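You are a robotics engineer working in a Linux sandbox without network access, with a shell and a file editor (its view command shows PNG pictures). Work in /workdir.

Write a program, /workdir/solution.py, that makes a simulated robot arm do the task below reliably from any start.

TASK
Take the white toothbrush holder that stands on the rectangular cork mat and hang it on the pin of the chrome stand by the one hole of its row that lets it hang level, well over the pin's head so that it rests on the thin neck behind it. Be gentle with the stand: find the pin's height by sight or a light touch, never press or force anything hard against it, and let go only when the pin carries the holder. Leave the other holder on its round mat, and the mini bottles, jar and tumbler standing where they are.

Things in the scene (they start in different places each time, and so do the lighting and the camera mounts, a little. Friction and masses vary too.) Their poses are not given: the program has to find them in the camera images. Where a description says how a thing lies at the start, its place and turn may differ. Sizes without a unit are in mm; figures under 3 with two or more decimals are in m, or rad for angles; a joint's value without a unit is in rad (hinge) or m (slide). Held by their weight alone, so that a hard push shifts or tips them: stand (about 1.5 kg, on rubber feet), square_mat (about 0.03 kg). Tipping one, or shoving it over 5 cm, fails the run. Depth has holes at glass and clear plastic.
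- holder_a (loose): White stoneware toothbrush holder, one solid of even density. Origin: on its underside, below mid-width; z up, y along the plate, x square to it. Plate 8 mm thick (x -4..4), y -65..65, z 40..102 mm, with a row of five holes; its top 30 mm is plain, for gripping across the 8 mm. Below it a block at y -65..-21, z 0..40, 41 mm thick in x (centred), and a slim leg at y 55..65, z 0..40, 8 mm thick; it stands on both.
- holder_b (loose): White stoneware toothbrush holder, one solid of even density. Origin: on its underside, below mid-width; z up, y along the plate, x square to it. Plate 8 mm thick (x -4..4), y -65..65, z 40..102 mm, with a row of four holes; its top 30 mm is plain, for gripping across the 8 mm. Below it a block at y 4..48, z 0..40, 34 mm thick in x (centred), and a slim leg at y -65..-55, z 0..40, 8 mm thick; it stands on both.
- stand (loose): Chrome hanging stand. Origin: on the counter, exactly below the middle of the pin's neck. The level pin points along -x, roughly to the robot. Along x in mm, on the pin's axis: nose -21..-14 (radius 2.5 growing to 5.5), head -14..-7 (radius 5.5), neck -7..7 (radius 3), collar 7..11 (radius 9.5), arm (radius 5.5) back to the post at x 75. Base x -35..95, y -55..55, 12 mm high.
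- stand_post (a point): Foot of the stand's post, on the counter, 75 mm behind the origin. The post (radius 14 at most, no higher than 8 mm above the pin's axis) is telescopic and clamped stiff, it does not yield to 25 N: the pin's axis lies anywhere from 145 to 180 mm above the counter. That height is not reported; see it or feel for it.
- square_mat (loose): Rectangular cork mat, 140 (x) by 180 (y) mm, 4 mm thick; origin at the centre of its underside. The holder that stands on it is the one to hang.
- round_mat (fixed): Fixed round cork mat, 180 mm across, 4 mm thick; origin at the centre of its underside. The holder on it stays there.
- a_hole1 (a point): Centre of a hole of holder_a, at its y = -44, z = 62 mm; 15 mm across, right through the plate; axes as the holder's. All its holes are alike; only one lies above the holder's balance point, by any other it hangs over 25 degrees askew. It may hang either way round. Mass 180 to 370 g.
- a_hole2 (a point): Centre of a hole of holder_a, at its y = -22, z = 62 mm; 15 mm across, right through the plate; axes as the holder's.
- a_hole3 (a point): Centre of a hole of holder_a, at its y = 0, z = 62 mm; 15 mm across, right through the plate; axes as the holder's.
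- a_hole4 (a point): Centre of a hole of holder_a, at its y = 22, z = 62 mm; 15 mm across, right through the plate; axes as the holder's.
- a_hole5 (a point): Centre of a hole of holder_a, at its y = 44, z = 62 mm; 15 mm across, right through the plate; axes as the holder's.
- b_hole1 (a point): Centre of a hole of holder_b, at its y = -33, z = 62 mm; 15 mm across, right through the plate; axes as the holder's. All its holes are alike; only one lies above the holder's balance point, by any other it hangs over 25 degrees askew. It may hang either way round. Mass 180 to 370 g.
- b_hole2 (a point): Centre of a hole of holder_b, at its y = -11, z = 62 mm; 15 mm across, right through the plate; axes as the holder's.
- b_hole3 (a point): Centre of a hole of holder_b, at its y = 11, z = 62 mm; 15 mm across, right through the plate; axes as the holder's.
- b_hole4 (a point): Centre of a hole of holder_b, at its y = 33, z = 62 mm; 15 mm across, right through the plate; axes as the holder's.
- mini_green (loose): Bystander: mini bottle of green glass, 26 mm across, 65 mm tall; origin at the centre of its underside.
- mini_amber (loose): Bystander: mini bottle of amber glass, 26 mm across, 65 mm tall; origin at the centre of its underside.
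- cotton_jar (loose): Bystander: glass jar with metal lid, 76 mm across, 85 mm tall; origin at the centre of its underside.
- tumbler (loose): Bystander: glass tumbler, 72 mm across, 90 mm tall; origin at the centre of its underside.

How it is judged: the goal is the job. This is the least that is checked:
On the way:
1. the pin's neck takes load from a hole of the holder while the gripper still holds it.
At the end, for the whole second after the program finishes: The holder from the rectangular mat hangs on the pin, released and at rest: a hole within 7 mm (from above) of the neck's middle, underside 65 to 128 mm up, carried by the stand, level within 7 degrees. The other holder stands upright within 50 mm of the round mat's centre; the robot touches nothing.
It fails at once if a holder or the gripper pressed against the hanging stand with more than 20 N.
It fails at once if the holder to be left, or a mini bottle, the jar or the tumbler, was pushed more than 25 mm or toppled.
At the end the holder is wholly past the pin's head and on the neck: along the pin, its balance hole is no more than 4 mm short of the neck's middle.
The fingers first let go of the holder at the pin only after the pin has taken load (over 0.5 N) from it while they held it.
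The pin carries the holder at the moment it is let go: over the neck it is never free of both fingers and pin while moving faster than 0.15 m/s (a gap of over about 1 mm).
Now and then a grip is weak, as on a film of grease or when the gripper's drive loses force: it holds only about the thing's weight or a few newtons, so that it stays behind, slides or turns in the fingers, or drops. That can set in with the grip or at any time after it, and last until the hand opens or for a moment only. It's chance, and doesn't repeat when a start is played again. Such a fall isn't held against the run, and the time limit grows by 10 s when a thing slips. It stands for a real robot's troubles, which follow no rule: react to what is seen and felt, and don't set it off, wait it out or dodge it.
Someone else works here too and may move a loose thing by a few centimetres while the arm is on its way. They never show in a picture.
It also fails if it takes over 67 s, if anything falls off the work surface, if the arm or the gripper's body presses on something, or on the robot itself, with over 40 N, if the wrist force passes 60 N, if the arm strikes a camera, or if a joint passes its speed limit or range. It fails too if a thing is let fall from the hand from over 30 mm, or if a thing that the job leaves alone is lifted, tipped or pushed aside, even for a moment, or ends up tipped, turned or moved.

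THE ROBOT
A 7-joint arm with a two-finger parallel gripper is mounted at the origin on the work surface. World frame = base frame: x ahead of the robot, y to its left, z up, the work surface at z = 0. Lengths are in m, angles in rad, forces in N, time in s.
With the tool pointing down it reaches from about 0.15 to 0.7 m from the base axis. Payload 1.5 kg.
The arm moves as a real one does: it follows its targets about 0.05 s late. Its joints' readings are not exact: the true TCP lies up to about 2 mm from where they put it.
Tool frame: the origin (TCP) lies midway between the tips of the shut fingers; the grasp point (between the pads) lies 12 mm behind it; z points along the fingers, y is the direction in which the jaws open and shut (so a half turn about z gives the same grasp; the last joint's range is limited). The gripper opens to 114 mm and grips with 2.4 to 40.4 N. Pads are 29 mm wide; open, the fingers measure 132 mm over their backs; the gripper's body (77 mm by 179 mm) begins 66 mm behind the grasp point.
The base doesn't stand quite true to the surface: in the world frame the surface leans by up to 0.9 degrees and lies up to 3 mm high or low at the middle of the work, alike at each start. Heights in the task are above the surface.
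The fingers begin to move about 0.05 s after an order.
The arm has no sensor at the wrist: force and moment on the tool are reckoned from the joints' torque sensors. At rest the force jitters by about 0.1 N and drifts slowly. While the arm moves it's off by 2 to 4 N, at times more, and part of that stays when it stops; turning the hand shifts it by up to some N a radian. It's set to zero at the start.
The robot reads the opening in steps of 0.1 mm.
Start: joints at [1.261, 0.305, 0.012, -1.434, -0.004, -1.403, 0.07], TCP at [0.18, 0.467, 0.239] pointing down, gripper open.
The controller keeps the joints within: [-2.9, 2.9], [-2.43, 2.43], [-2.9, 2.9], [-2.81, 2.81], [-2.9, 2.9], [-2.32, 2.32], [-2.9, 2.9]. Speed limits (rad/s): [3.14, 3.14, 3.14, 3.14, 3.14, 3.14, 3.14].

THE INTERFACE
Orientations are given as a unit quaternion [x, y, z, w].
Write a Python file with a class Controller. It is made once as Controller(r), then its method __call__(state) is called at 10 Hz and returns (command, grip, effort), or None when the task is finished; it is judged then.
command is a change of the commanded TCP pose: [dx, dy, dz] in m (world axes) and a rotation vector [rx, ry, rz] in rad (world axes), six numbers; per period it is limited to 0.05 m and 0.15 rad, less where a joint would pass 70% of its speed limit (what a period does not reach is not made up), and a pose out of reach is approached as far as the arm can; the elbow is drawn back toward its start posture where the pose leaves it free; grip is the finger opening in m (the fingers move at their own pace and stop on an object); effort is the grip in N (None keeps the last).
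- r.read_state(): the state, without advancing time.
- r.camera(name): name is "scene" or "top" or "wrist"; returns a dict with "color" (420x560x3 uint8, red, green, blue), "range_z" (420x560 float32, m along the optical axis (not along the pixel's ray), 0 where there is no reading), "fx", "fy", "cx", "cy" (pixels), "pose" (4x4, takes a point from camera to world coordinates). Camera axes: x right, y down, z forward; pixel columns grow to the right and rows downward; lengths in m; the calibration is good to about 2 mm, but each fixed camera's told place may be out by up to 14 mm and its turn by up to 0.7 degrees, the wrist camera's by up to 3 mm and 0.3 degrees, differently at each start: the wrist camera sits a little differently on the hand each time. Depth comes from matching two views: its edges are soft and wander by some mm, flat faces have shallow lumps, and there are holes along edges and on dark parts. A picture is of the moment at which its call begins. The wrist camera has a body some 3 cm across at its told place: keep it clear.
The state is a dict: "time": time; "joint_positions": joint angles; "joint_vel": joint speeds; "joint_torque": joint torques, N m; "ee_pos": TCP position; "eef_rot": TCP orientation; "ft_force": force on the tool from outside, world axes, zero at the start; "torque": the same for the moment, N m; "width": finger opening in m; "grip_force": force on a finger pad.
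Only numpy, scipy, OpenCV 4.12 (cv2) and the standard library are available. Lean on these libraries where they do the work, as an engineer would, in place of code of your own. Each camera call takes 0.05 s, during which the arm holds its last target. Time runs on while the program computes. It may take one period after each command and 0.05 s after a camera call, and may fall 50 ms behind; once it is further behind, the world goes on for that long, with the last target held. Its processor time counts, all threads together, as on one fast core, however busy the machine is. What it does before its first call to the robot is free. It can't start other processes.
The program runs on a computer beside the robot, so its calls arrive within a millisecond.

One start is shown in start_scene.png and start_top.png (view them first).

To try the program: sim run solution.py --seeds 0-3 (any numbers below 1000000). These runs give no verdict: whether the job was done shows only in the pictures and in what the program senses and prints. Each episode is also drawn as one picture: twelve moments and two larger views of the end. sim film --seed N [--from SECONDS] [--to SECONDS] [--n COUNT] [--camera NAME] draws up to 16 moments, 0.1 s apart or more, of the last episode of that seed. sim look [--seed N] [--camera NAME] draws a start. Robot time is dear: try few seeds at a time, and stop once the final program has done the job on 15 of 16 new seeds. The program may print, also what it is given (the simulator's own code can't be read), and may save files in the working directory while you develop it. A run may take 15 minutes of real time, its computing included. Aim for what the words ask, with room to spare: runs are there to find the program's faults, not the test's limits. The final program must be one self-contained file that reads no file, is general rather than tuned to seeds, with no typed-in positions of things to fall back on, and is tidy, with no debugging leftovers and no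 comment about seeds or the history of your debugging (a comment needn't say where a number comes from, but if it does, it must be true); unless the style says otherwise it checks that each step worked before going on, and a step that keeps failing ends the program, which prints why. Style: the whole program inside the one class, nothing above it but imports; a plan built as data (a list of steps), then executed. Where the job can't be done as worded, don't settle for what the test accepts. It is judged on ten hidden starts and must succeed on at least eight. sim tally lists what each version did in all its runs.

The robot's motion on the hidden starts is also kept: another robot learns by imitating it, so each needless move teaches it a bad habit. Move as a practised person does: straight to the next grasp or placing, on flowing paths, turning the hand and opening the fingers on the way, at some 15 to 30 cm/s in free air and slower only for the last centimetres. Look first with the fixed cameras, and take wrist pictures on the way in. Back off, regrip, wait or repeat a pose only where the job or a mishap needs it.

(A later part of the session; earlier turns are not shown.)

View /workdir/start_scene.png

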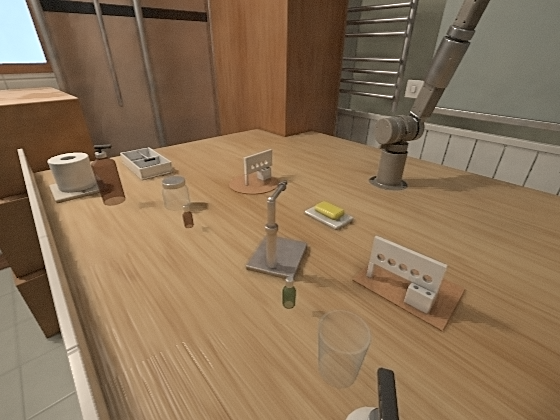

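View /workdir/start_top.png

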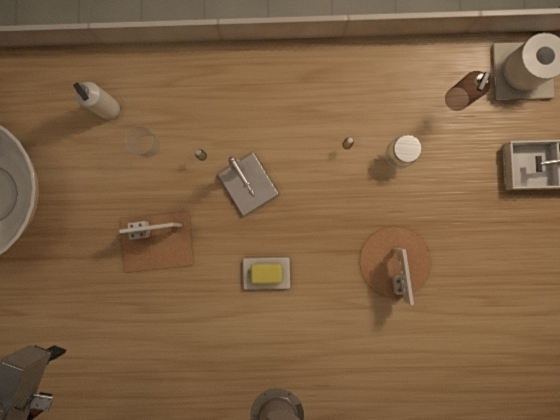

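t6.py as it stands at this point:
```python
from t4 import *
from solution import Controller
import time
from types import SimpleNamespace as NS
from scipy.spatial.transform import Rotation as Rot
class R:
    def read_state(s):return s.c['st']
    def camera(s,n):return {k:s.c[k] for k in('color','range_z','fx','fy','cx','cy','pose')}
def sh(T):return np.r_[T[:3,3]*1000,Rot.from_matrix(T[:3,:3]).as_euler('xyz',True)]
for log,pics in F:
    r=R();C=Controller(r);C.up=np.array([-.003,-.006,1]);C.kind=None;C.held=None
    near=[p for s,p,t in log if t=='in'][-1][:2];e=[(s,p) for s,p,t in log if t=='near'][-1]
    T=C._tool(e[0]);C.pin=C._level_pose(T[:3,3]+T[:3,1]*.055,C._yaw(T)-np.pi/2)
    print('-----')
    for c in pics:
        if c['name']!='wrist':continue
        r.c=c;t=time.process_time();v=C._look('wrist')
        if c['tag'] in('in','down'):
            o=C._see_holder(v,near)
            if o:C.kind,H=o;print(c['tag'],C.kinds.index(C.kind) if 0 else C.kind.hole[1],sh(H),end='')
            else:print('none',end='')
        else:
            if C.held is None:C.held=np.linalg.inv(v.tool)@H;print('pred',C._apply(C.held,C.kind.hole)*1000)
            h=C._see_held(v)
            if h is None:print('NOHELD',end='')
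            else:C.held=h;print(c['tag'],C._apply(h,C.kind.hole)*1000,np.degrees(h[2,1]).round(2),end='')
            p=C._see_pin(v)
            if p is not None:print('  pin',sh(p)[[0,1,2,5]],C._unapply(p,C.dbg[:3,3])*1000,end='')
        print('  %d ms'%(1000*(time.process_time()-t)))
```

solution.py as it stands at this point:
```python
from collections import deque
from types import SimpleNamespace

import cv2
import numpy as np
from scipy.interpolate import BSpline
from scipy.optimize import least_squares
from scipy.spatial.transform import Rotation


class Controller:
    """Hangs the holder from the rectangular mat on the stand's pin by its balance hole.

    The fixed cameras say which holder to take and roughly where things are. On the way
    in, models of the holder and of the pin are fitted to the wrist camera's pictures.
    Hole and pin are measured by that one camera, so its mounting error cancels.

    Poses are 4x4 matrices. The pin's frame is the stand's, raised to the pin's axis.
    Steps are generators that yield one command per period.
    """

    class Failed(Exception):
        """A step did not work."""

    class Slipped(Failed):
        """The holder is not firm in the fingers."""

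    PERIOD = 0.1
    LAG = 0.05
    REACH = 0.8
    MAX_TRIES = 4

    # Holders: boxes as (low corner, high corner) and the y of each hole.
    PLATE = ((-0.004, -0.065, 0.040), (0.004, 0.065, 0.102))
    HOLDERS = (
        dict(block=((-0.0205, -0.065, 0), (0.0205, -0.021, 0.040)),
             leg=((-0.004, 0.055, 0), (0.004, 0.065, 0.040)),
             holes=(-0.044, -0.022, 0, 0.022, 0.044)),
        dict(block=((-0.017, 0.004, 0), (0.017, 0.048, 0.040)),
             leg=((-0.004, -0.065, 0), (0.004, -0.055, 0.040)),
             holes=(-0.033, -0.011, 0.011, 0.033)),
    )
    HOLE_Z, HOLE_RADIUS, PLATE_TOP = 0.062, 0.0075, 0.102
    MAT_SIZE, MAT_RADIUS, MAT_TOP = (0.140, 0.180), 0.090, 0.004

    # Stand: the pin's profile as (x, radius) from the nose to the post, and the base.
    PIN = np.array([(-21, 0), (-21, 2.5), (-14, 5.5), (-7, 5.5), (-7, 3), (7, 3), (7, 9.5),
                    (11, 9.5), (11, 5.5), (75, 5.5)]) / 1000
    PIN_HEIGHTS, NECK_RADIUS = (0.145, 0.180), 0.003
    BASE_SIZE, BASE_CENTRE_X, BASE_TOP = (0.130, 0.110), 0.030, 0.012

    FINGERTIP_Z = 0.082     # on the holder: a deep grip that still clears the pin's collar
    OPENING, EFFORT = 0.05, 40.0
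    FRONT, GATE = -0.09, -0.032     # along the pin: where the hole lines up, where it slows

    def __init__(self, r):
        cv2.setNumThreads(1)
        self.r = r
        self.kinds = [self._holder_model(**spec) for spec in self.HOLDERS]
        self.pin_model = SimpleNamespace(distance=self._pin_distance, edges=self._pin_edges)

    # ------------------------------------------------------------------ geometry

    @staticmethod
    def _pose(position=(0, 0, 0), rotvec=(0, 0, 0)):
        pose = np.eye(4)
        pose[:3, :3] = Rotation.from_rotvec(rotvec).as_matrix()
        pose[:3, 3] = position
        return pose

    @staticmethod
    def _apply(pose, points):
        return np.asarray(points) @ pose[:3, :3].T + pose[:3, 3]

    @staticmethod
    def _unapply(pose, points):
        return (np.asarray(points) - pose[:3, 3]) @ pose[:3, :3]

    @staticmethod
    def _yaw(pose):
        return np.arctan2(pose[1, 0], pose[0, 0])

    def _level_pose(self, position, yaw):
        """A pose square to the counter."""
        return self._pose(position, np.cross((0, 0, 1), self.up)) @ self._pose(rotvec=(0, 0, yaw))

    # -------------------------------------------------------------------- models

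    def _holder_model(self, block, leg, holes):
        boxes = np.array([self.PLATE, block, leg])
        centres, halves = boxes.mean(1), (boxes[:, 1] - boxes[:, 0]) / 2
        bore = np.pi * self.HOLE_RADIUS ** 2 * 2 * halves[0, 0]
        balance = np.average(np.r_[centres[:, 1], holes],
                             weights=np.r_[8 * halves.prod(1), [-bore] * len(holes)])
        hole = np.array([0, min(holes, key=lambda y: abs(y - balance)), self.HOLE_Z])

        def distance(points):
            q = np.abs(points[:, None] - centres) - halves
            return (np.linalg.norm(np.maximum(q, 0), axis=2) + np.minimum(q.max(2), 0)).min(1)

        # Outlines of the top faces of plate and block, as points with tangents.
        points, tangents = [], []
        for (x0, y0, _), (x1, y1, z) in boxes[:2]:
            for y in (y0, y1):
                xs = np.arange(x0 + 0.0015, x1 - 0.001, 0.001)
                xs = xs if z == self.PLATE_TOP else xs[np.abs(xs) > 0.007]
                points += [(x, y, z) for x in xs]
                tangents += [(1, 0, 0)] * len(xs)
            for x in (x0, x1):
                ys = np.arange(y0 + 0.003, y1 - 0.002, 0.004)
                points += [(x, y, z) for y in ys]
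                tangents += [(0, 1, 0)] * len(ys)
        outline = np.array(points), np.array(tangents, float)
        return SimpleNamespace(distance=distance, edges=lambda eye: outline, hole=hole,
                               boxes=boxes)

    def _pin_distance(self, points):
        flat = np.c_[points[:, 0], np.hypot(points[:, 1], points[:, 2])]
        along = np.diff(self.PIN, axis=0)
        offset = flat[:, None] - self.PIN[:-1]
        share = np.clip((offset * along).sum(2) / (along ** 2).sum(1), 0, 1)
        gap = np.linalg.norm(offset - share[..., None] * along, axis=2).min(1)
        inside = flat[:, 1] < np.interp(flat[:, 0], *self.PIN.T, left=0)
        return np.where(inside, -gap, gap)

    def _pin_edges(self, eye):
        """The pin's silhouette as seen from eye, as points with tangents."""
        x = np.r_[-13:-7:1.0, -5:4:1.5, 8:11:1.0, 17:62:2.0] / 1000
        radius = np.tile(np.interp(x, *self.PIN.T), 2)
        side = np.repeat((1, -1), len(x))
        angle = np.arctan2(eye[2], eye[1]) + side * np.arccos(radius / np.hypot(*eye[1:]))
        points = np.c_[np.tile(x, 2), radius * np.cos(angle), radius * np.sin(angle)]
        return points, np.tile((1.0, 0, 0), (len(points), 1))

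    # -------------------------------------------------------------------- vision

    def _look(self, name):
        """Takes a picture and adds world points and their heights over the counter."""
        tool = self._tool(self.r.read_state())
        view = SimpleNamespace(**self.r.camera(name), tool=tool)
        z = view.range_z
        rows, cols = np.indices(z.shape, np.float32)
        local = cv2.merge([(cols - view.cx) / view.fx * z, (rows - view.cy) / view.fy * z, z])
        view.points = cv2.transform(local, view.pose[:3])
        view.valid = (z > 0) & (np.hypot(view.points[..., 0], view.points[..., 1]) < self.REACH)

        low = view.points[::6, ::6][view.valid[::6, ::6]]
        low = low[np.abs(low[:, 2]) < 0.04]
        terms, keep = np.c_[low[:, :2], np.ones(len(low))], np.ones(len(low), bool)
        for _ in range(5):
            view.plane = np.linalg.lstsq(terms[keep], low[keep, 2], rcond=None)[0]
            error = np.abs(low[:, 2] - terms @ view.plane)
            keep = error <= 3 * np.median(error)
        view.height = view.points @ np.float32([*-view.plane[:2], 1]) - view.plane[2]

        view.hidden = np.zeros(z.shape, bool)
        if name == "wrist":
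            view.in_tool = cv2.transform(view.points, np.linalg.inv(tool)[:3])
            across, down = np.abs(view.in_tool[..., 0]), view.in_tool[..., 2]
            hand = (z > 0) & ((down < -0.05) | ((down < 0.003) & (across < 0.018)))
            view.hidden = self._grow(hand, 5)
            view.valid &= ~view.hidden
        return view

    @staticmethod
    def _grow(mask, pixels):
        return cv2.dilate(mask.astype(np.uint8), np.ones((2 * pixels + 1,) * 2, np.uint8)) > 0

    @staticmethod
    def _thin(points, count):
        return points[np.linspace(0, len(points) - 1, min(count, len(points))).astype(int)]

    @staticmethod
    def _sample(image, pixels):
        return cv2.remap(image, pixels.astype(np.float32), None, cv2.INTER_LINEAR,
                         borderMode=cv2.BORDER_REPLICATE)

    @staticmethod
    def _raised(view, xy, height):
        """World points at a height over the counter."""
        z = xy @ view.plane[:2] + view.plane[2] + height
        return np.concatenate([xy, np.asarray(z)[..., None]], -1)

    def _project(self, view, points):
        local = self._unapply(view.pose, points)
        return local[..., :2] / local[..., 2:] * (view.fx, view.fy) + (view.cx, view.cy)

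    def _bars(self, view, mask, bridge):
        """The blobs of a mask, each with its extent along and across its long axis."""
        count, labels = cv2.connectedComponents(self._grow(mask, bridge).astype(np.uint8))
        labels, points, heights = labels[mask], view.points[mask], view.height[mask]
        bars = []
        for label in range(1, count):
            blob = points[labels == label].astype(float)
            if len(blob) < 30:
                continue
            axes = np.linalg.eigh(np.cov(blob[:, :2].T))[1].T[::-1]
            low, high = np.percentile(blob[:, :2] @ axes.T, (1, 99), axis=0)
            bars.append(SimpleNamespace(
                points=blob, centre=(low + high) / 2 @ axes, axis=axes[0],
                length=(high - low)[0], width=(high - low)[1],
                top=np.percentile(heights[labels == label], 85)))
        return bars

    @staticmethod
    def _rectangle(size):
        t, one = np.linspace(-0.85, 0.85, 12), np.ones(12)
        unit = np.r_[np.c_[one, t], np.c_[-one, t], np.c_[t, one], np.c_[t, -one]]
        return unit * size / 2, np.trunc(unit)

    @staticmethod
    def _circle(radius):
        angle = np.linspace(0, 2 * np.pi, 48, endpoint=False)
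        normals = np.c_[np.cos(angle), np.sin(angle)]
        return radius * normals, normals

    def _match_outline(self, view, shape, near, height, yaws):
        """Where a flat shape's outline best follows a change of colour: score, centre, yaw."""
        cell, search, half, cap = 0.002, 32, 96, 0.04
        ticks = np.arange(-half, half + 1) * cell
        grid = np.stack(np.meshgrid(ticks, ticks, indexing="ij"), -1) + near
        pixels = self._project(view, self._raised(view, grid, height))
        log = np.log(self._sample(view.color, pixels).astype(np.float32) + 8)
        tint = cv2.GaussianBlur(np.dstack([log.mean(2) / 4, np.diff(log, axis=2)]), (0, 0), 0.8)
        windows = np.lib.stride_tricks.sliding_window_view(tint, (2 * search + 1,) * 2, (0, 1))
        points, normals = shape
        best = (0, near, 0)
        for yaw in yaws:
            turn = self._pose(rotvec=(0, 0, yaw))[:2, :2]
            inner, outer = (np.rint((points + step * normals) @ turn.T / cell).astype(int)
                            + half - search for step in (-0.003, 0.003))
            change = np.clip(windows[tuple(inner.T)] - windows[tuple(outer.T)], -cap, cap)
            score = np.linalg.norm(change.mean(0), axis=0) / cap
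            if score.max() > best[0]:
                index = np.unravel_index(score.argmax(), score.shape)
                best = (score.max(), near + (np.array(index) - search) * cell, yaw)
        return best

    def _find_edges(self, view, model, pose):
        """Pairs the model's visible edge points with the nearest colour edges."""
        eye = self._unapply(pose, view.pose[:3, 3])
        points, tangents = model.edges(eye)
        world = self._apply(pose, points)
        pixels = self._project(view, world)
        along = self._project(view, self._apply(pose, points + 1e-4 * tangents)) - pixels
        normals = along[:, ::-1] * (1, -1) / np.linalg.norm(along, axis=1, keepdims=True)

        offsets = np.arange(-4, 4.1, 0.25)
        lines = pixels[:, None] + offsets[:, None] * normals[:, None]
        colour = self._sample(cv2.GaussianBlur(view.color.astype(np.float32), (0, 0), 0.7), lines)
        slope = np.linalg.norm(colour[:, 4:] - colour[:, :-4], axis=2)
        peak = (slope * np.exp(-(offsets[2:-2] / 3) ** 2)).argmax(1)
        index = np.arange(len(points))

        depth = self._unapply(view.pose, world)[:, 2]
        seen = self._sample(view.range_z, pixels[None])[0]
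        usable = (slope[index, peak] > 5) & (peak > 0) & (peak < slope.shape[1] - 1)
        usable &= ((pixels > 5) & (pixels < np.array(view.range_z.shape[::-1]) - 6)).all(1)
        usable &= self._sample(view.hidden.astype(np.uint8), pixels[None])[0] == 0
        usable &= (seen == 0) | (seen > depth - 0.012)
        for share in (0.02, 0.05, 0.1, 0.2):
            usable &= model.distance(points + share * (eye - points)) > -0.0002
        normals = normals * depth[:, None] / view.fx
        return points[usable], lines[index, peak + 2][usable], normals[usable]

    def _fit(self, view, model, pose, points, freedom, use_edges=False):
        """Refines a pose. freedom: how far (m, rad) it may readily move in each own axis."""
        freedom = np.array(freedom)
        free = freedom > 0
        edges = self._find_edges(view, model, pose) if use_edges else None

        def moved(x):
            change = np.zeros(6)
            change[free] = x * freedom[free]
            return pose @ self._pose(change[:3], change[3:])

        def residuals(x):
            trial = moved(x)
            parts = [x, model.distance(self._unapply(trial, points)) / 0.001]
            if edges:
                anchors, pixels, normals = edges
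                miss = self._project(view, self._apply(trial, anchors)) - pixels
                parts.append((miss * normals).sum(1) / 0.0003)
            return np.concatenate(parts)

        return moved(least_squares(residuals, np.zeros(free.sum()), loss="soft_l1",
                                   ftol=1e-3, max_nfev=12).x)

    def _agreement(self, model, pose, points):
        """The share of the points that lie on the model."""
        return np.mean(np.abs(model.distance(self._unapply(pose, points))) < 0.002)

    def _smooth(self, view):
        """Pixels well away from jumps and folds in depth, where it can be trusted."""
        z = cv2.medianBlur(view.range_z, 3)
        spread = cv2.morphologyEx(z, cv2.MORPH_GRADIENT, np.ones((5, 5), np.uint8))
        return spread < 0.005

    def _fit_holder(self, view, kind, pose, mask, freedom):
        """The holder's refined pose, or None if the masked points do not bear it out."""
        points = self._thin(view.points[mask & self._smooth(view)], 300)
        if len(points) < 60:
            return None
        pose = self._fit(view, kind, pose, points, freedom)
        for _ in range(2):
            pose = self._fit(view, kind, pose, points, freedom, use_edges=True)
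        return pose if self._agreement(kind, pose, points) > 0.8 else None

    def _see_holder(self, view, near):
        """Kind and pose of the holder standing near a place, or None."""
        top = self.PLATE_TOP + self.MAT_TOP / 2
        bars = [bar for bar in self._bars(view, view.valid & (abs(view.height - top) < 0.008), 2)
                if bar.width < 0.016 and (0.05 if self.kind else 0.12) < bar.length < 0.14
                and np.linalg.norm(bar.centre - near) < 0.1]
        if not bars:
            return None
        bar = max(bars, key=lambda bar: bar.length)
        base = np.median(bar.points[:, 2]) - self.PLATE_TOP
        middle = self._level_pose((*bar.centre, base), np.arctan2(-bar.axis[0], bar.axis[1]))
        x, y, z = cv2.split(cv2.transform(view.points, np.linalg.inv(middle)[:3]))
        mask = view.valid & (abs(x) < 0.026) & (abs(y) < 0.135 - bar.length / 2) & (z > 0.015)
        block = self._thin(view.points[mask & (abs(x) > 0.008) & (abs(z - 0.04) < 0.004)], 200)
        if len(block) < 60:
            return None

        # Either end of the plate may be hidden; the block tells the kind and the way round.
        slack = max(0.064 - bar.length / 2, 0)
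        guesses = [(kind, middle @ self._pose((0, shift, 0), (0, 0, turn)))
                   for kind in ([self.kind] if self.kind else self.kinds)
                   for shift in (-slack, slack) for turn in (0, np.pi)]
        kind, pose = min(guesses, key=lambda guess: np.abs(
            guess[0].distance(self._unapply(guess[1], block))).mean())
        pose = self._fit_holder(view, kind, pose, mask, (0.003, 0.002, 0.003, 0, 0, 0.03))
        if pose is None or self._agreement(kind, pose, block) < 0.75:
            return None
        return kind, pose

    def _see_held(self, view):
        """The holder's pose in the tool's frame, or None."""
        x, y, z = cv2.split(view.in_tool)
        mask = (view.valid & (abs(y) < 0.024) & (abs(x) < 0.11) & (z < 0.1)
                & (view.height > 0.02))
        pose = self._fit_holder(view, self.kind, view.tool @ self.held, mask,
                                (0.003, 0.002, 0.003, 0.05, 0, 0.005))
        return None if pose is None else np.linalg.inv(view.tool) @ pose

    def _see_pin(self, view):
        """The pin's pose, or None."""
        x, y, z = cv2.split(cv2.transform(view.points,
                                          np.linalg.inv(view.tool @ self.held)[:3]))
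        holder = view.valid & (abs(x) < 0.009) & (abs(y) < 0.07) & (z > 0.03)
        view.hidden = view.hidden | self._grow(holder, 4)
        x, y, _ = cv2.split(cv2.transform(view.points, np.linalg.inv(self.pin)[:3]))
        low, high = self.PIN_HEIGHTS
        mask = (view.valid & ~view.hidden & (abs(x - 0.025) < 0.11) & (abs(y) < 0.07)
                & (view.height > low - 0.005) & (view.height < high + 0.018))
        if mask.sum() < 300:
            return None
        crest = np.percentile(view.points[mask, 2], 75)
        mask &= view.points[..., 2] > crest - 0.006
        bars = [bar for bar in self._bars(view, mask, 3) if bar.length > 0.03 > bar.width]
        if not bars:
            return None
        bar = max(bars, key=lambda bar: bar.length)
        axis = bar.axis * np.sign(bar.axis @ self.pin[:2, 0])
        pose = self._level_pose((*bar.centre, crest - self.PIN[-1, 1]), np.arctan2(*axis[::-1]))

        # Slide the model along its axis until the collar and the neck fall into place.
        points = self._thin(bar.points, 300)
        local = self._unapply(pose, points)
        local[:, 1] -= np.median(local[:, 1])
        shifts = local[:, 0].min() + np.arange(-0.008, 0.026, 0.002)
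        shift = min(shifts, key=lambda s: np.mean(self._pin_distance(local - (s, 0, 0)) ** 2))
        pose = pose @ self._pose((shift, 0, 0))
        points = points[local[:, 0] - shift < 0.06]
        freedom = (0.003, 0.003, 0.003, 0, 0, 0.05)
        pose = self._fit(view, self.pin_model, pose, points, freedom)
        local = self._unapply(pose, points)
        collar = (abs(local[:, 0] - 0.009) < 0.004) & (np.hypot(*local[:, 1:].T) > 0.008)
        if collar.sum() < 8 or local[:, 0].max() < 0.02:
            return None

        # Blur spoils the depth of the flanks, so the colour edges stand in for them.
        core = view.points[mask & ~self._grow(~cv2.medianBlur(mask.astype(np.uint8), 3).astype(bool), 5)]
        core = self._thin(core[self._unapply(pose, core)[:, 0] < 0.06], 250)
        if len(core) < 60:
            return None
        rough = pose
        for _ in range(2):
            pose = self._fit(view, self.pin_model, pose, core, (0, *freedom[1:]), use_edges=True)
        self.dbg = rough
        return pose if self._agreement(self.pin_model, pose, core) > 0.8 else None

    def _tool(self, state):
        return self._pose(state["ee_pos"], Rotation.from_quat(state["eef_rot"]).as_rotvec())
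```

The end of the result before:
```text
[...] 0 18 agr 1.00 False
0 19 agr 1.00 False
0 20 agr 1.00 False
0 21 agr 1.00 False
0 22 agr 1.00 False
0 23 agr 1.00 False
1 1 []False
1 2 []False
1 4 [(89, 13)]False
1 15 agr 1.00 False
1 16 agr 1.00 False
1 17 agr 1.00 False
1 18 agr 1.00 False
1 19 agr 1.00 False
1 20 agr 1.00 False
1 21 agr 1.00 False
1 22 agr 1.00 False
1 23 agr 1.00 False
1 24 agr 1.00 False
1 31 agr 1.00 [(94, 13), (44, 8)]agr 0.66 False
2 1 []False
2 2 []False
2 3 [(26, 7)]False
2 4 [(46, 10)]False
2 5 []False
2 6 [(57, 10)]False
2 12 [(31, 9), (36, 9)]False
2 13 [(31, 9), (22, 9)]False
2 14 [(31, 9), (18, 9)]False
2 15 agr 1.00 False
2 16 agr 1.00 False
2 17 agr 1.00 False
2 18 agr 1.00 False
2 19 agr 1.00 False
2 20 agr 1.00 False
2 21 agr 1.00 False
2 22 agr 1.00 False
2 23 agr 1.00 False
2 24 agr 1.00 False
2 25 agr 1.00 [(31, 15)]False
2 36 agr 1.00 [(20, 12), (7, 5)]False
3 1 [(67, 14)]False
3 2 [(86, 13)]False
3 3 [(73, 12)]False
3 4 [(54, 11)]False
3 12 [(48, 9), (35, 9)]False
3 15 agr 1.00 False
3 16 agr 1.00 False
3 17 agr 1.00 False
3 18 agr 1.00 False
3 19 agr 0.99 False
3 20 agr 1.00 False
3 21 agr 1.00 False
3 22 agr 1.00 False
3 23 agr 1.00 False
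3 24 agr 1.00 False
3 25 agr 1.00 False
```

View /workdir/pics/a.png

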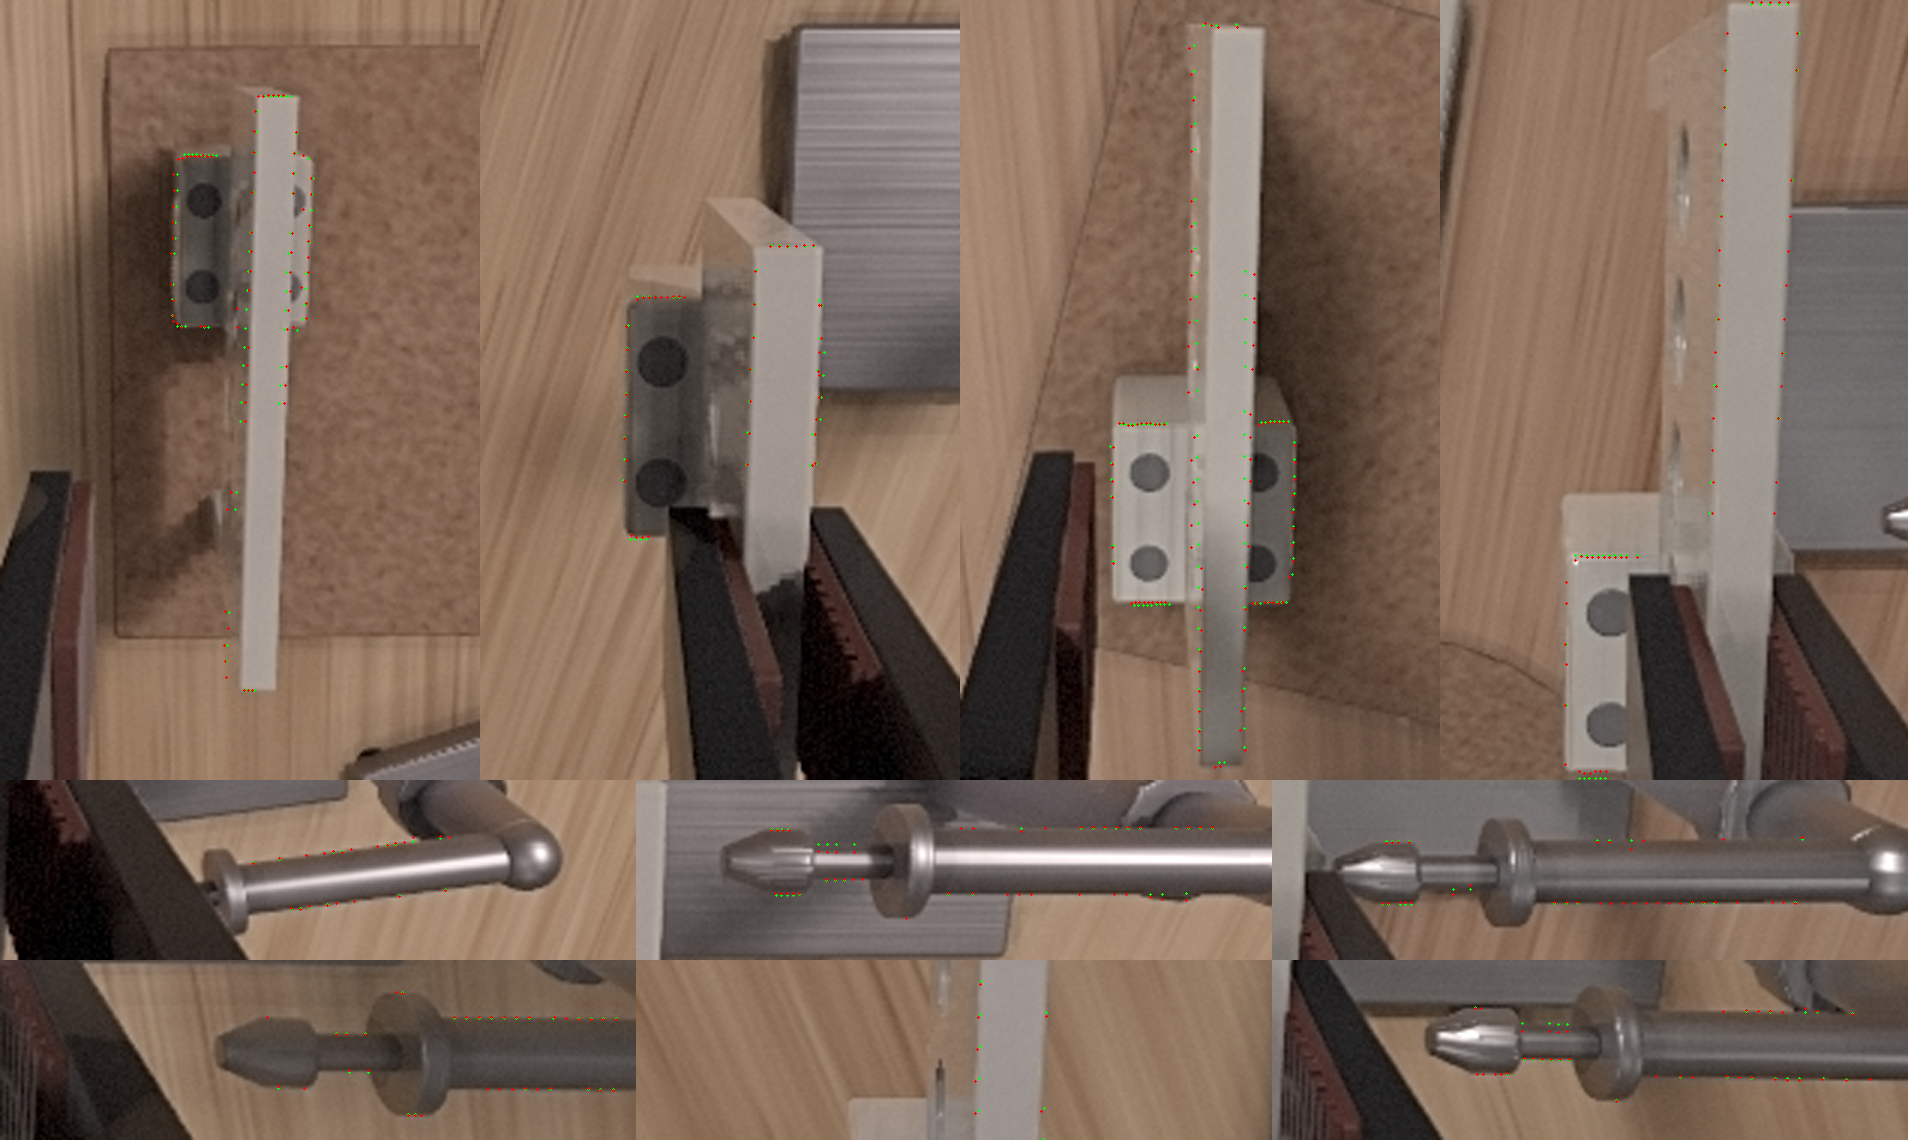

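```bash
cd /workdir; python3 - <<'E'
s=open('solution.py').read()
def rep(a,b):
    global s
    assert s.count(a)==1,a
    s=s.replace(a,b)
rep('''        # Outlines of the top faces''','''        def misfit(points):
            """Signed distance to the top faces of plate and block, where depth is good."""
            beside = np.maximum(np.abs(points[:, None, :2] - centres[:2, :2]) - halves[:2, :2], 0)
            above = points[:, 2:] - boxes[:2, 1, 2]
            gaps = np.copysign(np.hypot(np.linalg.norm(beside, axis=2), above), above)
            return gaps[np.arange(len(points)), np.abs(gaps).argmin(1)]

        # Outlines of the top faces''')
rep('''SimpleNamespace(distance=distance, edges=lambda eye: outline, hole=hole,
                               boxes=boxes)''','''SimpleNamespace(distance=distance, misfit=misfit, edges=lambda eye: outline,
                               hole=hole, boxes=boxes)''')
rep("parts = [x, model.distance(","parts = [x, model.misfit(")
rep('''        self.pin_model = SimpleNamespace(distance=self._pin_distance, edges=self._pin_edges)
''','''        self.pin_model = SimpleNamespace(distance=self._pin_distance, misfit=self._pin_distance,
                                         edges=self._pin_edges)
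        self.state = r.read_state()
        self.tool = self.reference = self._tool(self.state)
        self.last_step, self.bias = np.zeros(6), np.zeros(6)
        self.speed, self.ticks = 0.0, 0
        self.forces = deque(maxlen=6)
        self.opening = self.OPENING
        self.up = self.kind = self.holder = self.held = self.pin = None

        # Each step: what to do, and for each way it can fail, the steps to go on with.
        self.plan = [
            dict(name="survey", do=self._survey, resume="survey"),
            dict(name="reach", do=self._reach, resume="survey"),
            dict(name="grip", do=self._grip, resume="reach"),
            dict(name="carry", do=self._carry, resume="carry"),
            dict(name="thread", do=self._thread, resume="carry"),
            dict(name="seat", do=self._seat, resume="carry"),
            dict(name="release", do=self._release, resume="release"),
        ]
        self.commands = self._execute()

    def __call__(self, state):
        self.state, self.tool = state, self._tool(state)
        self.forces.append(state["ft_force"])
        self.ticks += 1
        command = next(self.commands, None)
        return None if command is None else (command, self.opening, self.EFFORT)

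    def _execute(self):
        for step in self.plan:
            self.name = step["name"]
            try:
                yield from step["do"]()
            except self.Failed as why:
                print(f"{self.state['time']:.1f} s: {step['name']} failed: {why}")
                return
        print(f"{self.state['time']:.1f} s: the holder hangs on the pin")

    # --------------------------------------------------------------------- steps

    def _survey(self):
        """Finds the holder to take and the stand with the fixed cameras."""
        yield self._drive(self.reference)
        top, scene, wrist = (self._look(name) for name in ("top", "scene", "wrist"))
        self.up = np.r_[-wrist.plane[:2], 1] / np.hypot(np.hypot(*wrist.plane[:2]), 1)
        bars = self._bars(top, top.valid & (top.height > 0.055), 3)
        self.pin = self._find_stand(top, scene, bars)
        self.holder = self._find_holder(top, bars)

    def _reach(self):
        """Brings the open fingers down over the plate, above the balance hole."""
        self.opening = self.OPENING
        start = self.reference[:3, 3]
        yaw = self._choose_grasp()
        self.seen_at = None

        def route():
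            y = self.kind.hole[1] if self.kind else 0
            goal = self._hand_down(self._apply(self.holder, (0, y, self.FINGERTIP_Z)),
                                   self._nearest(self._yaw(self.holder) + np.pi / 2, yaw))
            end = goal[:3, 3]
            return [start, end + 0.15 * self.up, end + 0.06 * self.up, end], goal

        def watch(remaining, astray):
            if self.ticks % 3 == 0 and 0.02 < remaining < 0.25:
                found = self._see_holder(self._look("wrist"), self.holder[:2, 3])
                if found:
                    (self.kind, self.holder), self.seen_at = found, self.state["time"]
            if self.seen_at is None:
                return 0.11
            return 0.035 if astray > 0.008 else 0

        yield from self._glide(route, watch, turn=(0, 0.7))

    def _grip(self):
        """Shuts the fingers on the plate and measures how it sits in them."""
        self.opening = 0.0
        for _ in range(12):
            yield self._drive(self.reference, in_contact=True)
            if self.state["grip_force"] > 0.8 * self.EFFORT:
                break
        if not 0.006 < self.state["width"] < 0.011:
            raise self.Failed(f"the fingers stopped at {self.state['width'] * 1000:.1f} mm")
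        self.held = np.linalg.inv(self.tool) @ self.holder
        held = self._see_held(self._look("wrist"))
        if held is None:
            raise self.Failed("the holder is not where it should be in the fingers")
        self.held = self.gripped = held

    def _carry(self):
        """Lifts the holder and swings it round until its hole faces the pin's nose."""
        start = self.reference[:3, 3]
        yaw = self._choose_hang(self._yaw(self.reference))
        facing = self._yaw(self.reference @ self.held) + yaw - self._yaw(self.reference)
        self.half_turn = self._nearest(0, facing - self._yaw(self.pin))
        self.seen_at = None

        def route():
            goal = self._hang_pose(self.GATE)
            x, y, z = self._unapply(self.pin, start)
            end = self._unapply(self.pin, goal[:3, 3])
            front = end + (self.FRONT - self.GATE, 0, 0)
            corners = [(x, y, max(z, end[2]))]
            if x > self.FRONT:
                corners.append((self.FRONT, np.clip(y, -0.13, 0.13), end[2]))
            corners += [front, end + (-0.015, 0, 0), end]
            return [start, *self._apply(self.pin, corners)], goal

        def watch(remaining, astray):
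            self._mind_holder(every=2 if remaining < 0.12 else 3, see_pin=remaining < 0.2)
            if self.seen_at is None:
                return 0.055
            return 0.015 if astray > 0.004 else 0

        yield from self._glide(route, watch, turn=(0.15, 0.8), end_speed=0.03)

    def _thread(self):
        """Slides the hole over the pin's head to the middle of the neck."""
        x, pin, rest = self.GATE, self.pin, np.median(self.forces, axis=0)
        for _ in range(40):
            self._mind_holder(every=2)
            hole = self._hole_on_pin()
            push = np.mean(list(self.forces)[-2:], axis=0) - rest
            if hole[0] < -0.026:
                pin = self.pin
            elif np.linalg.norm(self.pin[:3, 3] - pin[:3, 3]) > 0.003:
                raise self.Failed("the stand moved")
            if push @ self.pin[:3, 0] < -5:
                raise self.Failed("the plate met the pin")
            if hole[0] > -0.001:
                return
            if x > -0.026 or np.hypot(*hole[1:]) < 0.0015:
                x = min(x + 0.003, 0)
            yield self._drive(self._toward(self._hang_pose(x)), in_contact=x > -0.02)
        raise self.Failed("the hole did not get over the head")

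    def _seat(self):
        """Lowers the holder until the neck takes its weight."""
        rest = np.median(self.forces, axis=0)
        play = self.HOLE_RADIUS - self.NECK_RADIUS
        drop = 0.0
        while drop < play + 0.006:
            drop += 0.0012 if drop < play - 0.001 else 0.0005
            yield self._drive(self._hang_pose(0, drop), in_contact=True)
            self._mind_holder(every=3)
            load = (np.mean(list(self.forces)[-2:], axis=0) - rest)[2]
            if load > 3.5 and drop > play:
                return
        raise self.Failed("the pin took no load")

    def _release(self):
        """Lets go, rises clear and checks how the holder hangs."""
        hanging = self.tool @ self.held
        self.opening = 0.035
        while self.state["width"] < 0.014:
            yield self._drive(self.reference, in_contact=True)
        goal = self._pose(0.07 * self.up) @ self.reference
        points = [self.reference[:3, 3], goal[:3, 3]]
        yield from self._glide(lambda: (points, goal))
        view = self._look("wrist")
        self.held = np.linalg.inv(view.tool) @ hanging
        self.held = self._see_held(view)
        if self.held is None:
            raise self.Failed("the holder is not seen on the pin")
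        tilt = np.degrees(np.arcsin((view.tool @ self.held)[:3, 1] @ self.up))
        print(f"hole at {np.round(self._hole_on_pin() * 1000, 1)} mm from the neck's middle, "
              f"{tilt:.1f} degrees off level")

    # ------------------------------------------------------------ goals and checks

    @staticmethod
    def _nearest(yaw, to):
        """The one of yaw's half turns that is nearest to another angle."""
        return yaw + np.pi * np.round((to - yaw) / np.pi)

    def _hand_down(self, position, yaw):
        return self._level_pose(position, yaw) @ self._pose(rotvec=(np.pi, 0, 0))

    def _hand_yaws(self, pose):
        """The hand's yaws, square to a pose's x axis, that the last joint allows there."""
        bearing = np.arctan2(pose[1, 3], pose[0, 3])
        yaws = self._nearest(self._yaw(pose) + np.pi / 2, bearing) + np.pi * np.arange(-1, 2)
        return yaws[np.abs(yaws - bearing) < 2.45]

    def _choose_hang(self, yaw):
        return min(self._hand_yaws(self.pin), key=lambda hang: abs(hang - yaw))

    def _choose_grasp(self):
        now = self._yaw(self.reference)
        return min(self._hand_yaws(self.holder),
                   key=lambda yaw: abs(yaw - now) + abs(self._choose_hang(yaw) - yaw))

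    def _hang_pose(self, x, drop=0.0):
        """The tool's pose that holds the holder level, its hole at x on the pin's axis."""
        return (self.pin @ self._pose((x, 0, -drop), (0, 0, self.half_turn))
                @ self._pose(-self.kind.hole) @ np.linalg.inv(self.held))

    def _hole_on_pin(self):
        return self._unapply(self.pin, self._apply(self.tool @ self.held, self.kind.hole))

    def _mind_holder(self, every, see_pin=True):
        """Checks the grip and, every few periods, measures holder and pin afresh."""
        if self.state["width"] < 0.004:
            raise self.Slipped("the fingers are empty")
        if self.ticks % every:
            return
        view = self._look("wrist")
        held = self._see_held(view)
        if held is None:
            raise self.Slipped("the holder is not seen in the fingers")
        self.held = self._blend(self.held, held)
        pin = self._see_pin(view) if see_pin else None
        if pin is not None:
            self.pin, self.seen_at = self._blend(self.pin, pin), self.state["time"]

    def _blend(self, old, new):
        """Averages out noise, but follows a real move at once."""
        change = self._difference(new, old)
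        if np.linalg.norm(change[:3]) > 0.0015 or np.linalg.norm(change[3:]) > 0.02:
            return new
        return self._shifted(old, change / 2)

    # -------------------------------------------------------------------- motion

    def _drive(self, target, in_contact=False):
        """The command that moves on to target. In free air it trims the arm's steady error."""
        step = self._difference(target, self.reference)
        error = (self._difference(self.reference, self.tool)
                 - self.LAG / self.PERIOD * self.last_step)
        trim = 0 if in_contact else 0.1 * np.clip(error, -0.003, 0.003)
        self.reference, self.last_step = target, step
        self.speed = np.linalg.norm(step[:3]) / self.PERIOD
        return step + trim

    def _toward(self, target, limit=0.004):
        change = self._difference(target, self.reference)
        share = min(1, limit / max(np.linalg.norm(change[:3]), 1e-9),
                    0.05 / max(np.linalg.norm(change[3:]), 1e-9))
        return self._shifted(self.reference, share * change)

    def _glide(self, route, watch=None, turn=(0, 1), end_speed=0.0, cruise=0.28):
        """Follows a spline whose goal may change on the way.

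        route() gives the control points and the goal pose. The hand turns over the share
        of the path given by turn. watch(remaining, astray) is called every period and gives
        the distance from the goal at which to wait.
        """
        start, knots = self.reference, np.linspace(0, 1, 200)
        u, speed, remaining, astray, waited = 0.0, 0.0, np.inf, 0.0, 0
        while True:
            wait_at = watch(remaining, astray) if watch else 0
            points, goal = route()
            degree = min(2, len(points) - 1)
            joints = np.r_[[0] * degree, np.linspace(0, 1, len(points) - degree + 1), [1] * degree]
            curve = BSpline(joints, np.array(points), degree)
            arc = np.r_[0, np.linalg.norm(np.diff(curve(knots), axis=0), axis=1).cumsum()] + 1e-6 * knots
            spin = self._difference(goal, start)[3:]

            def pose_at(u):
                share = np.interp(np.interp(u, knots, arc) / arc[-1], turn, (0, 1))
                pose = self._shifted(start, np.r_[0, 0, 0, spin * share ** 2 * (3 - 2 * share)])
                pose[:3, 3] = curve(u)
                return pose

            offset = self._difference(self.reference, pose_at(u))
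            astray = np.linalg.norm(offset[:3])
            done = np.interp(u, knots, arc)
            remaining = arc[-1] - done
            if remaining < 1e-4 and astray < 0.001:
                return
            free = max(remaining - wait_at, 0)
            waited = waited + 1 if free < 1e-4 else 0
            if waited > 12:
                raise self.Failed("the wrist camera does not find what it should")
            turning = 0.8 * arc[-1] * (turn[1] - turn[0]) / max(np.linalg.norm(spin), 1e-6)
            braking = min(np.sqrt(0.7 * free), max(end_speed, 0.02) + 2.2 * free)
            speed = min(cruise, turning, braking if free > 0.002 else 1, speed + 0.06)
            advance = min(speed * self.PERIOD, free)
            u = np.interp(done + advance, arc, knots)
            remaining -= advance
            kept = max(0.6, 1 - 0.012 / max(astray, 1e-9))
            yield self._drive(self._shifted(pose_at(u), kept * offset))
''')
rep('''    def _level_pose(''','''    @staticmethod
    def _difference(to, start):
        """The move from one pose to another: shift and rotation vector, in world axes."""
        turn = Rotation.from_matrix(to[:3, :3] @ start[:3, :3].T)
        return np.r_[to[:3, 3] - start[:3, 3], turn.as_rotvec()]

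    def _shifted(self, pose, change):
        moved = self._pose(rotvec=change[3:]) @ pose
        moved[:3, 3] = pose[:3, 3] + change[:3]
        return moved

    def _level_pose(''')
rep('''    def _find_edges(''','''    def _find_stand(self, top, scene, bars):
        """The pin's rough pose: place and turn from the stand's base, height from the side."""
        low, high = self.PIN_HEIGHTS
        matches = []
        for bar in bars:
            if low - 0.03 < bar.top < high + 0.02 and 0.05 < bar.length < 0.16 and bar.width < 0.045:
                bearing = np.arctan2(*bar.centre[::-1])
                matches.append(self._match_outline(top, self._rectangle(self.BASE_SIZE), bar.centre,
                                                   self.BASE_TOP, bearing + np.arange(-0.8, 0.8, 0.04)))
        score, centre, yaw = max(matches, key=lambda match: match[0], default=(0, None, None))
        if score < 0.7:
            raise self.Failed("the stand is not seen")
        base = self._level_pose(self._raised(top, centre, 0), yaw)
        x, y, _ = cv2.split(cv2.transform(scene.points, np.linalg.inv(base)[:3]))
        arm = scene.height[scene.valid & (abs(x) < 0.08) & (abs(y) < 0.04)
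                           & (scene.height > low - 0.01) & (scene.height < high + 0.015)]
        height = np.percentile(arm, 75) - 0.002 if len(arm) > 20 else (low + high) / 2
        return base @ self._pose((-self.BASE_CENTRE_X, 0, np.clip(height, low, high)))

    def _find_holder(self, top, bars):
        """The rough pose of the holder whose mat is a rectangle rather than a circle."""
        def squareness(bar):
            square, circle = (
                self._match_outline(top, shape, bar.centre, self.MAT_TOP, yaws)[0]
                for shape, yaws in ((self._rectangle(self.MAT_SIZE), np.arange(0, np.pi, 0.07)),
                                    (self._circle(self.MAT_RADIUS), [0])))
            return square - circle

        plates = [(squareness(bar), bar) for bar in bars
                  if 0.09 < bar.length < 0.16 and bar.width < 0.04 and bar.top < 0.115]
        score, bar = max(plates, key=lambda plate: plate[0], default=(0, None))
        if score < 0.1:
            raise self.Failed("no holder is seen on a rectangular mat")
        return self._level_pose(self._raised(top, bar.centre, self.MAT_TOP),
                                np.arctan2(-bar.axis[0], bar.axis[1]))

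    def _find_edges(''')
rep('''            across, down = np.abs(view.in_tool[..., 0]), view.in_tool[..., 2]
            hand = (z > 0) & ((down < -0.05) | ((down < 0.003) & (across < 0.018)))
''','''            x, y, down = cv2.split(view.in_tool)
            fingers = (down < 0.003) & (abs(x) < 0.018) & (abs(y) > state["width"] / 2 - 0.008)
            hand = (z > 0) & (fingers | (down < -0.05))
''')
rep('''        tool = self._tool(self.r.read_state())
''','''        state = self.r.read_state()
        tool = self._tool(state)
''')
rep("view.hidden = view.hidden | self._grow(holder, 4)","view.hidden = view.hidden | self._grow(holder, 6)")
rep("crest - 0.006","crest - 0.007")
rep("self._bars(view, mask, 3) if bar.length > 0.03 > bar.width","self._bars(view, mask, 5) if bar.length > 0.03 > bar.width")
rep('''        core = view.points[mask & ~self._grow(~cv2.medianBlur(mask.astype(np.uint8), 3).astype(bool), 5)]
        core = self._thin(core[self._unapply(pose, core)[:, 0] < 0.06], 250)
''','''        core = view.points[mask & ~self._grow(cv2.medianBlur(mask.astype(np.uint8), 3) == 0, 5)]
        local = self._unapply(pose, core)
        core = self._thin(core[(local[:, 0] < 0.06) & (self._pin_distance(local) < 0.005)], 250)
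''')
rep('''        mask = (view.valid & (abs(y) < 0.024) & (abs(x) < 0.11) & (z < 0.1)
                & (view.height > 0.02))
        pose = self._fit_holder(view, self.kind, view.tool @ self.held, mask,
''','''        mask = (view.valid & (abs(x) < 0.022) & (abs(y) < 0.09) & (z > 0.005) & (z < 0.13)
                & (view.height > 0.02))
        pose = self._fit_holder(view, self.kind, pose, mask,
''')
rep('''        x, y, z = cv2.split(view.in_tool)
''','''        pose = view.tool @ self.held
        x, y, z = cv2.split(cv2.transform(view.points, np.linalg.inv(pose)[:3]))
''')
rep("        rough = pose\n","");rep("        self.dbg = rough\n","")
open('solution.py','w').write(s)
E
sed -i 's/,C._unapply(p,C.dbg\[:3,3\])\*1000//; s/r=R();C=/r=R();r.c=pics[0];C=/' t6.py; OMP_NUM_THREADS=1 python3 t6.py | grep -E "^(in|down|none|pred|NO)|near"
cat > dbg_tail.py <<'E'

import pickle, time
Base = Controller
class Controller(Base):
    def __init__(s, r):
        s.log=[];s.pics=[];s.name='';s.t0=time.time_ns()
        class W:
            def read_state(w): return r.read_state()
            def camera(w,n):
                st=r.read_state();c=r.camera(n);s.pics.append(dict(c,st=st,tag=s.name,name=n,est=dict(holder=s.holder,held=s.held,pin=s.pin,up=s.up,kind=s.kind and s.kind.hole[1])));return c
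        super().__init__(W())
    def __call__(s, st):
        try: o=super().__call__(st)
        except Exception:
            import traceback;print(traceback.format_exc());o=None
        s.log.append(dict(st=st,tag=s.name,ref=s.reference,tool=s.tool,held=s.held,pin=s.pin,holder=s.holder,hole=s.kind and s.kind.hole,cmd=o))
        if o is None:
            f='/workdir/data/r_%d.pkl'%(s.t0//1000%10**11);print(f);pickle.dump((s.log,s.pics),open(f,'wb'))
        return o
E
cat > go.sh <<'E'
cat solution.py dbg_tail.py > dbg.py; sim run dbg.py --seeds $1 | grep -v drawn
E
cat > show.py <<'E'
import sys,pickle,numpy as np
np.set_printoptions(precision=1,suppress=True,linewidth=200,floatmode='fixed')
log,pics=pickle.load(open(sys.argv[1],'rb'));a,b=map(float,sys.argv[2:4]) if len(sys.argv)>3 else (0,99)
pr=None
for l in log:
    st=l['st'];s='%.2f %s'%(st['time'],l['tag'])
    if a<=st['time']<=b:
        o=[s,st['ee_pos']*1e3,'v%.0f'%(0 if pr is None else np.linalg.norm(l['ref'][:3,3]-pr)*1e4),'e',0 if pr is None else (st['ee_pos']-pr)*1e3,'F',st['ft_force'],'w%.1f g%.0f'%(st['width']*1e3,st['grip_force'])]
        if l['held'] is not None:
            h=l['held']@np.r_[l['hole'],1];o+=['inh',h[:3]*1e3,'%.1f'%np.degrees(np.arcsin(l['held'][2,1])),'onpin',(np.linalg.inv(l['pin'])@l['tool']@h)[:3]*1e3,l['pin'][:3,3]*1e3]
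        print(*o)
    pr=l['ref'][:3,3]
E
sh go.sh 0-3
```

```text
none  49 ms
none  30 ms
none  17 ms
none  14 ms
none  18 ms
in 0.011 [504.94 240.03   8.92   0.35  -0.16  -1.66]  49 ms
in 0.011 [504.79 240.21   9.26   0.35  -0.16  -1.43]  42 ms
in 0.011 [504.87 240.44   9.22   0.35  -0.16  -1.36]  45 ms
down 0.011 [504.89 240.53   9.21   0.35  -0.16  -1.5 ]  42 ms
down 0.011 [504.93 240.18   9.14   0.35  -0.16  -1.5 ]  49 ms
down 0.011 [505.05 240.29   9.3    0.35  -0.16  -1.5 ]  42 ms
down 0.011 [505.18 240.27   9.29   0.35  -0.16  -1.55]  39 ms
down 0.011 [505.25 240.29   9.25   0.35  -0.16  -1.65]  38 ms
down 0.011 [505.34 240.25   9.17   0.35  -0.16  -1.6 ]  42 ms
pred [-0.71 -0.58 20.28]
near [-1.01  0.21 20.03] -0.15  pin [593.67  49.03 148.97  17.99]  63 ms
near [-1.02 -0.02 20.06] 0.06  pin [593.41  49.16 148.94  17.59]  62 ms
near [-1.03 -0.04 20.06] -0.1  pin [593.59  48.96 149.1   17.84]  66 ms
near [-0.99  0.02 20.15] -0.2  pin [593.54  48.93 149.09  17.86]  59 ms
near [-1.05 -0.18 20.01] -0.05  pin [593.63  48.88 149.04  18.16]  57 ms
none  11 ms
none  9 ms
in -0.022 [412.63 355.36   7.27   0.36  -0.14  -4.6 ]  36 ms
none  13 ms
in -0.022 [411.94 348.93   7.89   0.36  -0.14  -4.81]  34 ms
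in -0.022 [411.71 343.31   8.16   0.36  -0.14  -4.72]  35 ms
in -0.022 [411.58 343.43   8.39   0.36  -0.14  -4.5 ]  29 ms
in -0.022 [411.66 343.27   8.53   0.36  -0.14  -4.44]  28 ms
down -0.022 [411.66 343.43   8.47   0.36  -0.15  -4.39]  44 ms
down -0.022 [411.8  343.45   8.48   0.36  -0.14  -4.66]  41 ms
down -0.022 [412.04 343.71   8.54   0.36  -0.14  -4.5 ]  40 ms
down -0.022 [412.29 343.63   8.63   0.36  -0.14  -4.5 ]  43 ms
down -0.022 [412.34 343.66   8.65   0.36  -0.14  -4.57]  31 ms
down -0.022 [412.4  343.65   8.6    0.36  -0.14  -4.57]  35 ms
pred [-0.24 -1.39 20.1 ]
near [-0.83  1.24 19.95] -0.1  pin [527.48 -16.66 147.65   9.9 ]  56 ms
near [-1.12  1.19 19.89] -0.0  pin [527.78 -16.56 147.79   9.82]  57 ms
near [-1.06  1.18 19.85] 0.02  pin [527.79 -17.01 147.79  10.79]  56 ms
near [-0.85  1.15 19.95] -0.06  pin [528.2  -16.64 147.94  10.41]  55 ms
near [-0.69  1.09 20.02] -0.22  pin [528.15 -16.56 148.06  10.18]  54 ms
none  9 ms
none  10 ms
none  11 ms
none  9 ms
none  9 ms
none  11 ms
in 0.011 [ 397.1  -361.11    1.8     0.32   -0.22    7.57]  32 ms
in 0.011 [ 397.19 -361.05    1.97    0.32   -0.22    7.5 ]  32 ms
down 0.011 [ 397.16 -361.23    2.06    0.32   -0.22    7.58]  33 ms
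down 0.011 [ 397.13 -360.95    2.08    0.32   -0.22    7.57]  32 ms
down 0.011 [ 397.21 -361.07    2.22    0.32   -0.22    7.61]  28 ms
down 0.011 [ 397.27 -361.07    2.28    0.32   -0.22    7.57]  32 ms
down 0.011 [ 397.31 -361.53    2.37    0.32   -0.22    7.65]  32 ms
down 0.011 [ 397.28 -361.37    2.43    0.32   -0.22    7.67]  31 ms
pred [-0.44 -2.14 20.16]
near [-1.39 -1.89 20.25] -0.1  pin [609.    60.72 174.05 -14.86]  60 ms
near [-1.23 -1.77 20.2 ] -0.07  pin [608.74  60.75 174.08 -14.67]  62 ms
near [-1.23 -1.75 20.13] -0.07  pin [608.62  60.78 174.27 -14.73]  63 ms
near [-1.25 -1.84 20.2 ] -0.06  pin [608.82  60.77 174.22 -14.66]  54 ms
near [-1.15 -1.88 20.31] -0.23  pin [608.69  60.71 174.22 -14.38]  58 ms
none  11 ms
none  11 ms
none  12 ms
none  11 ms
in 0.011 [315.69 348.04   8.    -0.38   0.01 155.11]  39 ms
in 0.011 [315.27 347.75   7.9   -0.38   0.01 155.09]  34 ms
in 0.011 [315.28 348.13   7.86  -0.38   0.01 155.03]  34 ms
in 0.011 [315.16 348.08   7.88  -0.38   0.01 155.01]  30 ms
down 0.011 [315.14 348.     7.93  -0.38   0.01 155.08]  29 ms
down 0.011 [315.2  348.24   7.87  -0.38   0.01 155.07]  29 ms
down 0.011 [315.17 348.24   7.79  -0.38   0.01 155.06]  29 ms
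down 0.011 [315.26 348.5    7.79  -0.38   0.01 155.12]  35 ms
down 0.011 [315.05 348.05   7.73  -0.38   0.01 155.  ]  46 ms
down 0.011 [315.01 347.93   7.7   -0.38   0.01 155.05]  51 ms
pred [-2.16 -1.32 20.84]
near [-2.09  1.18 20.92] -0.03  pin [645.84  67.44 160.84 -23.01]  98 ms
near [-2.13  1.6  20.94] -0.04  pin [645.67  67.91 160.71 -23.26]  90 ms
near [-2.09  1.87 20.96] 0.01  pin [645.54  67.78 160.81 -22.99]  94 ms
near [-2.15  1.83 20.98] 0.04  pin [662.66  58.58 160.76 -22.85]  112 ms
near [-1.7   1.75 21.1 ] 0.3  pin [662.77  58.58 160.84 -23.02]  99 ms
seed 0: ran (11.47 s, 0.23 s of it while the program computed)
  peaks (forces smoothed over 0.04 s; joint_speed as a share of its limit): {'wrist_N': 5.88, 'joint_speed': 0.6}
  printed:
    hole at [ 0.5 -1.1 -4.5] mm from the neck's middle, 1.0 degrees off level
    10.1 s: the holder hangs on the pin
    /workdir/data/r_19791684225.pkl
seed 1: ran (15.28 s, 0.18 s of it while the program computed)
  peaks (forces smoothed over 0.04 s; joint_speed as a share of its limit): {'wrist_N': 7.27, 'joint_speed': 0.46}
  printed:
    hole at [ 1.2  0.4 -4.8] mm from the neck's middle, -0.6 degrees off level
    13.9 s: the holder hangs on the pin
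    /workdir/data/r_19791527390.pkl
seed 2: ran (11.55 s, 0.1 s of it while the program computed)
  peaks (forces smoothed over 0.04 s; joint_speed as a share of its limit): {'wrist_N': 5.87, 'joint_speed': 0.43}; upsets: ['stand was moved 19 mm at 5.6 s']
  printed:
    hole at [-0.2 -0.1 -4.5] mm from the neck's middle, -1.8 degrees off level
    10.2 s: the holder hangs on the pin
    /workdir/data/r_19791666183.pkl
seed 3: ran (11.58 s, 0.08 s of it while the program computed)
  peaks (forces smoothed over 0.04 s; joint_speed as a share of its limit): {'wrist_N': 5.56, 'joint_speed': 0.51}; upsets: ['stand was moved 25 mm at 2.3 s']
  printed:
    hole at [ 0.9  0.  -4.4] mm from the neck's middle, 1.1 degrees off level
    10.2 s: the holder hangs on the pin
    /workdir/data/r_19791926681.pkl
4 run
```

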